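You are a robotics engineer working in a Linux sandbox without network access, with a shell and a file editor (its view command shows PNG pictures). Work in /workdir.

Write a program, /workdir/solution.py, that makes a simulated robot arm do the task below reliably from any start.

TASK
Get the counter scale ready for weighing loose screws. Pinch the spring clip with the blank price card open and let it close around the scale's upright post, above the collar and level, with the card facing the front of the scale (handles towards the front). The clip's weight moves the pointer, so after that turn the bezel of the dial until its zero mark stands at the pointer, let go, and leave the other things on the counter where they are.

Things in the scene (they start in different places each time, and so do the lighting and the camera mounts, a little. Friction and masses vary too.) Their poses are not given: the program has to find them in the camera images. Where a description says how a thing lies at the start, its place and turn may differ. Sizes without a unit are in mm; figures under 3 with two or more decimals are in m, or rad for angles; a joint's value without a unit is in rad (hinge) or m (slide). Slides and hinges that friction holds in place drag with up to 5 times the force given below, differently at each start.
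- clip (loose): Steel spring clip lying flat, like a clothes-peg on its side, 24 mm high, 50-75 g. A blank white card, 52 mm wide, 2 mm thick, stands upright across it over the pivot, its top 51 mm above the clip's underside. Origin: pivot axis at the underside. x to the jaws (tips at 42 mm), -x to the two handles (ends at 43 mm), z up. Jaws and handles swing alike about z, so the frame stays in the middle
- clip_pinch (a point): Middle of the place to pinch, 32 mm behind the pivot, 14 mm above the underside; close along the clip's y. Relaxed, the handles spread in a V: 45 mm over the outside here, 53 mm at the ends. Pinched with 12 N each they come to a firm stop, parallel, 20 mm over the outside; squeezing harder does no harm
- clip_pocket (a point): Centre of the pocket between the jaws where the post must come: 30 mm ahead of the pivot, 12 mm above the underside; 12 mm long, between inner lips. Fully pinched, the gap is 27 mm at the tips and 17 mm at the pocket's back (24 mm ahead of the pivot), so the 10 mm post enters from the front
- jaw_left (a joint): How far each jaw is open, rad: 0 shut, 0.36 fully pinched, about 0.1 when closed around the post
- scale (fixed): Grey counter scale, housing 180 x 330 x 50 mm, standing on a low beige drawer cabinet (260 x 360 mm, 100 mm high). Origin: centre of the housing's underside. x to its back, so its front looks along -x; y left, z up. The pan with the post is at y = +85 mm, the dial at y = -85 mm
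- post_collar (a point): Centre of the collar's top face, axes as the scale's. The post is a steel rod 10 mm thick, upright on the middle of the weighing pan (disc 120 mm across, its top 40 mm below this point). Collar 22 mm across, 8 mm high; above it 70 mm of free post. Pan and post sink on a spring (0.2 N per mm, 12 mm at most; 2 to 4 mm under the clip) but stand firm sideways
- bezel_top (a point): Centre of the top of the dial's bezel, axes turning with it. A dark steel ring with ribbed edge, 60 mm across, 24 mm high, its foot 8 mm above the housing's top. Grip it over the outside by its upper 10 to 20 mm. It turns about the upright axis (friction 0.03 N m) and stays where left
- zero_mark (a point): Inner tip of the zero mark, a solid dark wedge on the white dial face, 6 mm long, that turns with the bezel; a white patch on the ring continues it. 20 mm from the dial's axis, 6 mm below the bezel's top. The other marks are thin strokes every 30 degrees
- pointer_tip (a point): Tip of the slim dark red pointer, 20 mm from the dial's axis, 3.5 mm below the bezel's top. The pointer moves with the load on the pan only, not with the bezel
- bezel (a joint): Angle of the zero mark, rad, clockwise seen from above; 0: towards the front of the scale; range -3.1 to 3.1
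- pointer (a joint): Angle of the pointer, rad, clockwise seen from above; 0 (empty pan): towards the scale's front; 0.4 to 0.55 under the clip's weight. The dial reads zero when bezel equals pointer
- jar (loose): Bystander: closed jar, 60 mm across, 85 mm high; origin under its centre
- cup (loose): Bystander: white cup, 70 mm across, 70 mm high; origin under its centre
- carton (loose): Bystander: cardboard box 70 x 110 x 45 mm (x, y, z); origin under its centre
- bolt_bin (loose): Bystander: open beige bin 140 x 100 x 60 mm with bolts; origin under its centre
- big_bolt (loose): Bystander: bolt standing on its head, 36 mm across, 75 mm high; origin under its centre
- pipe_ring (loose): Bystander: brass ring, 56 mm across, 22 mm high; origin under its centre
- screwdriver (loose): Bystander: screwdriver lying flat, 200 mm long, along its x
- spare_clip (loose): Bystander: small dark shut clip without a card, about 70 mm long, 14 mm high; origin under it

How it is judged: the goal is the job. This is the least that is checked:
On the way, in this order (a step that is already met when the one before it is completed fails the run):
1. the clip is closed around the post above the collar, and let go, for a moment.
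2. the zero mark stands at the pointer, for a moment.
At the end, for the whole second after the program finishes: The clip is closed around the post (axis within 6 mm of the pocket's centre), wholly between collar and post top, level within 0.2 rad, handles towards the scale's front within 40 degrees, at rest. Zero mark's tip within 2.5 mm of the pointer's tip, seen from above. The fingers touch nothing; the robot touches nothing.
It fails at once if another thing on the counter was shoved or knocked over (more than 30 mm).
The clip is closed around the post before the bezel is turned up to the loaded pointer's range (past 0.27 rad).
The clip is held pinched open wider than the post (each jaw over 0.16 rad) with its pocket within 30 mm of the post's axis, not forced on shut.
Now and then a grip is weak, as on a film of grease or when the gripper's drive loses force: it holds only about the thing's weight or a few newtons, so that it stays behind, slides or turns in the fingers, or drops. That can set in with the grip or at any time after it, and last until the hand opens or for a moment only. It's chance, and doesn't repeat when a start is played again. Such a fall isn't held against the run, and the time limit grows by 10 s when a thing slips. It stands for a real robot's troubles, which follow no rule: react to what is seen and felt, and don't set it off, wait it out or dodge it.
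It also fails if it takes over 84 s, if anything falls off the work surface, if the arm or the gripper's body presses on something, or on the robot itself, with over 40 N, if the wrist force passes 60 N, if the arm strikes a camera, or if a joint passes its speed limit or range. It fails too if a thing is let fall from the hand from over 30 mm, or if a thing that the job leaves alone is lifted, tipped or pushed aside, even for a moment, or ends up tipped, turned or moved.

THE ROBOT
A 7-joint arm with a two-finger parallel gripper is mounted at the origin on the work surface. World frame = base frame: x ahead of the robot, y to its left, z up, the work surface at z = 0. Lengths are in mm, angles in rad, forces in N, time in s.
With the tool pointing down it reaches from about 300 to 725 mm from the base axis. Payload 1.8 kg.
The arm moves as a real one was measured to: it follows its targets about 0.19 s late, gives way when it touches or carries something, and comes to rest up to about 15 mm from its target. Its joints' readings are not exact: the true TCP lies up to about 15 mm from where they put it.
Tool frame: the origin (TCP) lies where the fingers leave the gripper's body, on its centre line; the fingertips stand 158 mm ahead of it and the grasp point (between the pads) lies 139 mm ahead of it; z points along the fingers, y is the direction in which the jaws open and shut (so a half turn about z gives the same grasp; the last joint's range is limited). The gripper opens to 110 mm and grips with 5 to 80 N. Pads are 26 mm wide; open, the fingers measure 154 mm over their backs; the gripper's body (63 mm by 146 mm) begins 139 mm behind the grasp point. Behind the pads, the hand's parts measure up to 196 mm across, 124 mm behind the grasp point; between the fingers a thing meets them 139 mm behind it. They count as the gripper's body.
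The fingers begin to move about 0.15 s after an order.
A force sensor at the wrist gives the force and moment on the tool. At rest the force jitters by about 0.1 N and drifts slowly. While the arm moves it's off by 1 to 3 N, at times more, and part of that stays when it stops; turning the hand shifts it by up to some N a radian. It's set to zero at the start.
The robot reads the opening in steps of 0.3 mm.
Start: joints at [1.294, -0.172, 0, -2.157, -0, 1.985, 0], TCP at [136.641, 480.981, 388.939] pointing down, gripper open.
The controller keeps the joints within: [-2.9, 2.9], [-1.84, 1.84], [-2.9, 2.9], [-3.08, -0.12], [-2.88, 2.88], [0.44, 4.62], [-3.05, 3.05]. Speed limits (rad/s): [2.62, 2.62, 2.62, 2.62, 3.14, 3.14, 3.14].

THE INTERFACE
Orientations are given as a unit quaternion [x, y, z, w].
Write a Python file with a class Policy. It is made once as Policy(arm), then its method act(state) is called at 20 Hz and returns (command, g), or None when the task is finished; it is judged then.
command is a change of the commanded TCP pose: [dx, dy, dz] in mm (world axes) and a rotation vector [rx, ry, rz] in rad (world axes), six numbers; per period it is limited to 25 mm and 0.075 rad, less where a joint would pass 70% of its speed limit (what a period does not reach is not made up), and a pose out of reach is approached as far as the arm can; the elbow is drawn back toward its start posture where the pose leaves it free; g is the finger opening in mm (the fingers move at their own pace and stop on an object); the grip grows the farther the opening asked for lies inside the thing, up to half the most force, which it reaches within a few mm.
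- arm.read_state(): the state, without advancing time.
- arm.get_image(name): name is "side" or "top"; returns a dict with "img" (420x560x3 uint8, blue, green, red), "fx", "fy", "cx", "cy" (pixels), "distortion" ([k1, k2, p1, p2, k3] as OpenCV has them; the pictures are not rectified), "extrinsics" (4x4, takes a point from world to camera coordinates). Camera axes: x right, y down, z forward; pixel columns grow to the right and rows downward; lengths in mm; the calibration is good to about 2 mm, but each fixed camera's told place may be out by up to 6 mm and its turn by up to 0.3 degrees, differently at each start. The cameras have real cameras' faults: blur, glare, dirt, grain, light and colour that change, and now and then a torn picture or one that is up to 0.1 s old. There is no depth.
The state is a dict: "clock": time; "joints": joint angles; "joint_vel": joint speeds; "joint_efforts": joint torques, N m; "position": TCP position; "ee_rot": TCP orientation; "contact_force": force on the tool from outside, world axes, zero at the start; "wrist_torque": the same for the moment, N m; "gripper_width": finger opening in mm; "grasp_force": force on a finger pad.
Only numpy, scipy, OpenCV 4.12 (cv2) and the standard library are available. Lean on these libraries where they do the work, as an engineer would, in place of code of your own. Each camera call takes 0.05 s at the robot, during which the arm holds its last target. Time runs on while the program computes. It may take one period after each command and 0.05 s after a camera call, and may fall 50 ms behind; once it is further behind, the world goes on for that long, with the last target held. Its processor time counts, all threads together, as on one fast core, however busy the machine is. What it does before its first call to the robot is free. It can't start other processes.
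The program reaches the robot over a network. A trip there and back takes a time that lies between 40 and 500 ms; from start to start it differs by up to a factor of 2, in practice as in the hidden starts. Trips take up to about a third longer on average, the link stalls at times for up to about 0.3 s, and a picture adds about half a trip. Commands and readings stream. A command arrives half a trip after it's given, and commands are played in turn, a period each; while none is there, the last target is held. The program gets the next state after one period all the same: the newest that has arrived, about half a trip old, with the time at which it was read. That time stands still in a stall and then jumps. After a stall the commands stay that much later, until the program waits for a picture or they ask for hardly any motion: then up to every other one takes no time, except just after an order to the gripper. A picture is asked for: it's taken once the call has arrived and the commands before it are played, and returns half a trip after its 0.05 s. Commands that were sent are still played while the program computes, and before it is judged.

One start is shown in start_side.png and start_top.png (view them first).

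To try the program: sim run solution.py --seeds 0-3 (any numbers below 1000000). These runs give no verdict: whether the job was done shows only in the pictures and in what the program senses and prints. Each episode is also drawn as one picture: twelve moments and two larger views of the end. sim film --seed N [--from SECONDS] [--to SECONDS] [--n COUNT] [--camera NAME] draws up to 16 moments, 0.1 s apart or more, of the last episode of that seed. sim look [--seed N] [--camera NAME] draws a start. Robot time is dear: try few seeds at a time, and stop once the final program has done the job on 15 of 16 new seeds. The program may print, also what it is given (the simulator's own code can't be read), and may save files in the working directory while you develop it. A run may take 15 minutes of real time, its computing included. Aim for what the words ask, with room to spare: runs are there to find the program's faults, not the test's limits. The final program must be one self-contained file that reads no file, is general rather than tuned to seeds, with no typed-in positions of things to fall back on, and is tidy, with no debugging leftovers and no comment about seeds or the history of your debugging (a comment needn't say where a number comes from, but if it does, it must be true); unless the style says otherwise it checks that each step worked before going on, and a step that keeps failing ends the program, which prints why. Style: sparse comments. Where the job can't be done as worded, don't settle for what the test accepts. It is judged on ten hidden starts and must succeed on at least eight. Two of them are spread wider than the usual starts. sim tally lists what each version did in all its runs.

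View /workdir/start_side.png

View /workdir/start_top.png

```bash
cd /workdir; ls -la; sim --help; sim run --help; sim look --help; sim film --help; nproc; python3 -V; python3 -c "import numpy,scipy,cv2;print(numpy.__version__,scipy.__version__,cv2.__version__)"; pip list 2>/dev/null
```

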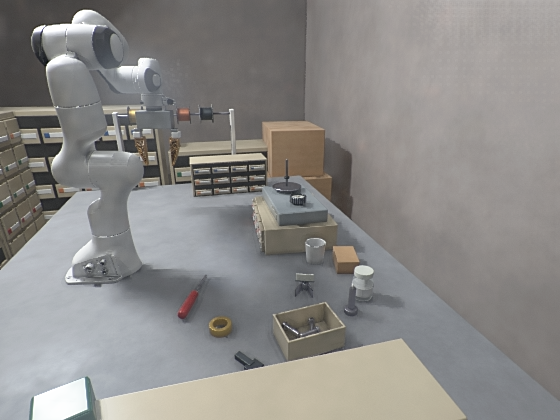

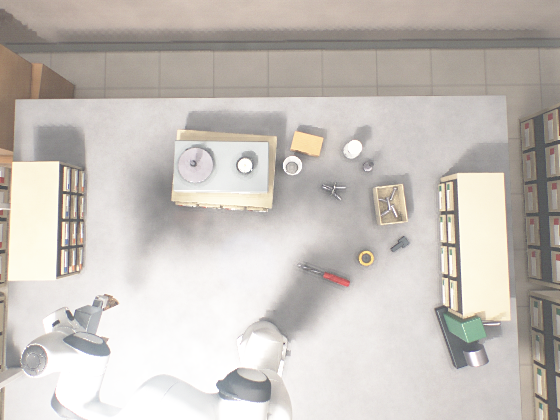

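```text
total 604
drwxr-xr-x  3 agent agent   4096 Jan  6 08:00 .
drwxr-xr-x 23 root  root    4096 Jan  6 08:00 ..
drwxr-xr-x  2 agent agent   4096 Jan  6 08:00 pics
-rw-r--r--  1 agent agent 279200 Jan  1  1970 start_side.png
-rw-r--r--  1 agent agent 321107 Jan  1  1970 start_top.png
usage: sim [-h] {run,look,film,tally} ...

positional arguments:
  {run,look,film,tally}

options:
  -h, --help            show this help message and exit
usage: sim run [-h] [--seeds SEEDS] [--film] program

positional arguments:
  program

options:
  -h, --help     show this help message and exit
  --seeds SEEDS
  --film
usage: sim look [-h] [--seed SEED] [--camera CAMERA]

options:
  -h, --help       show this help message and exit
  --seed SEED
  --camera CAMERA
usage: sim film [-h] [--seed SEED] [--from START] [--to STOP] [--n N]
                [--camera CAMERA]

options:
  -h, --help       show this help message and exit
  --seed SEED
  --from START
  --to STOP
  --n N
  --camera CAMERA
4
Python 3.13.15
2.3.5 1.16.1 4.12.0
```

```bash
cd /workdir; mkdir -p data; cat > grab.py <<'E'
import numpy as np, pickle, time, os
class Policy:
    def __init__(s, arm):
        s.arm=arm
    def act(s, st):
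        print(st)
        out={'st':st,'side':[],'top':[]}
        for i in range(3):
            for n in ('side','top'):
                out[n].append(s.arm.get_image(n))
                print(n, s.arm.read_state()['clock'])
        for n in ('side','top'):
            print({k:v for k,v in out[n][0].items() if k!='img'})
        k=len([f for f in os.listdir('data') if f.startswith('start')])
        pickle.dump(out,open(f'data/start_{k}_{os.getpid()}.pkl','wb'))
        return None
E
sim run grab.py --seeds 0-1; ls data pics; sim look --seed 2; sim tally
```

```text
seed 0: ran (2.53 s)
  peaks (forces smoothed over 0.04 s; joint_speed as a share of its limit): {'wrist_N': 0.05, 'joint_speed': 0.0}
  printed:
    {'clock': 0.0, 'joints': array([ 1.29399684e+00, -1.71271752e-01,  5.88024681e-06, -2.15656660e+00,
            1.07154459e-08,  1.98495126e+00,  5.62745038e-06]), 'joint_vel': array([-1.31330387e-03, -3.86101441e-04, -1.32869948e-03, -4.37696000e-05,
            6.70809834e-04,  1.58693809e-03, -7.25506261e-05]), 'joint_efforts': array([-8.95741375e-03, -2.69839184e+01, -1.83422663e-01,  2.51044730e+01,
            7.46423185e-01,  2.61853296e+00,  5.71534779e-02]), 'position': array([136.65748816, 481.0427363 , 388.77233471]), 'ee_rot': array([ 7.97896665e-01,  6.02794229e-01, -1.36775772e-04,  1.03954326e-04]), 'contact_force': array([0., 0., 0.]), 'wrist_torque': array([-0.00139752, -0.00090397, -0.0021021 ]), 'grasp_force': 0.0, 'gripper_width': 110.432}
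    side 0.1417
    top 0.3833
    side 0.5833
    top 0.7833
    side 0.975
    top 1.175
    {'fx': 343.11375, 'fy': 342.67625, 'cx': 284.51375, 'cy': 216.36875, 'distortion': array([-0.04974,  0.06047,  0.00043,  0.00074, -0.02034]), 'extrinsics': array([[ 9.65305619e-01, -2.60973599e-01,  8.82284122e-03,
            -5.53349710e+02],
           [-8.86471077e-02, -3.59300667e-01, -9.29002003e-01,
             1.57576100e+02],
           [ 2.45615049e-01,  8.95988734e-01, -3.69969507e-01,
             1.11023555e+03],
           [ 0.00000000e+00,  0.00000000e+00,  0.00000000e+00,
             1.00000000e+00]])}
    {'fx': 428.39124999999996, 'fy': 428.39124999999996, 'cx': 276.79625000000004, 'cy': 189.97875, 'distortion': array([0., 0., 0., 0., 0.]), 'extrinsics': array([[-7.34659854e-03, -9.99972372e-01,  1.13262722e-03,
            -5.53394142e+01],
           [-9.95561582e-01,  7.20790927e-03, -9.38359344e-02,
             5.64076871e+02],
           [ 9.38251780e-02, -1.81697508e-03, -9.95587030e-01,
             1.58076555e+03],
           [ 0.00000000e+00,  0.00000000e+00,  0.00000000e+00,
             1.00000000e+00]])}
seed 1: ran (2.48 s, 0.05 s of it while the program computed)
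  peaks (forces smoothed over 0.04 s; joint_speed as a share of its limit): {'wrist_N': 0.05, 'joint_speed': 0.0}
  printed:
    {'clock': 0.0, 'joints': array([ 1.29400059e+00, -1.71268313e-01,  6.47646262e-07, -2.15657034e+00,
            1.07063023e-06,  1.98496118e+00, -1.78879786e-06]), 'joint_vel': array([-1.12690194e-03,  8.72927231e-05,  1.10327574e-03,  1.05897508e-03,
            8.30818508e-04,  6.19366544e-04,  2.92644732e-04]), 'joint_efforts': array([-7.69395739e-03, -2.69745171e+01, -1.78903108e-01,  2.51156642e+01,
            7.54797758e-01,  2.62214372e+00,  5.70062785e-02]), 'position': array([136.65836359, 481.04360569, 388.76972264]), 'ee_rot': array([ 7.97894982e-01,  6.02796457e-01, -1.36239915e-04,  1.02381696e-04]), 'contact_force': array([0., 0., 0.]), 'wrist_torque': array([ 0.00207437, -0.00474607,  0.00140417]), 'grasp_force': 0.0, 'gripper_width': 110.432}
    side 0.1417
    top 0.3417
    side 0.525
    top 0.725
    side 0.9167
    top 1.0917
    {'fx': 343.11375, 'fy': 342.67625, 'cx': 284.51375, 'cy': 216.36875, 'distortion': array([-0.04974,  0.06047,  0.00043,  0.00074, -0.02034]), 'extrinsics': array([[ 9.61643167e-01, -2.73118977e-01, -2.54645627e-02,
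            -5.41521275e+02],
           [-1.27442340e-01, -3.62647453e-01, -9.23171314e-01,
             1.79813130e+02],
           [ 2.42900946e-01,  8.91006649e-01, -3.83544367e-01,
             1.10608731e+03],
           [ 0.00000000e+00,  0.00000000e+00,  0.00000000e+00,
             1.00000000e+00]])}
    {'fx': 428.39124999999996, 'fy': 428.39124999999996, 'cx': 276.79625000000004, 'cy': 189.97875, 'distortion': array([0., 0., 0., 0., 0.]), 'extrinsics': array([[-2.01023551e-02, -9.99790649e-01, -3.81498824e-03,
            -3.17154522e+01],
           [-9.94691976e-01,  2.03846910e-02, -1.00858002e-01,
             5.60381527e+02],
           [ 1.00914654e-01,  1.76725482e-03, -9.94893517e-01,
             1.59961286e+03],
           [ 0.00000000e+00,  0.00000000e+00,  0.00000000e+00,
             1.00000000e+00]])}
2 run
data:
start_0_882.pkl
start_1_883.pkl

pics:
picture: /workdir/pics/look_1.png
version 1, grab.py: 2 runs, on seeds 0-1; peak wrist force 0 N, highest fall 0 mm, largest shift of a thing to be left alone 0 mm
The program as it stands hasn't run.
```

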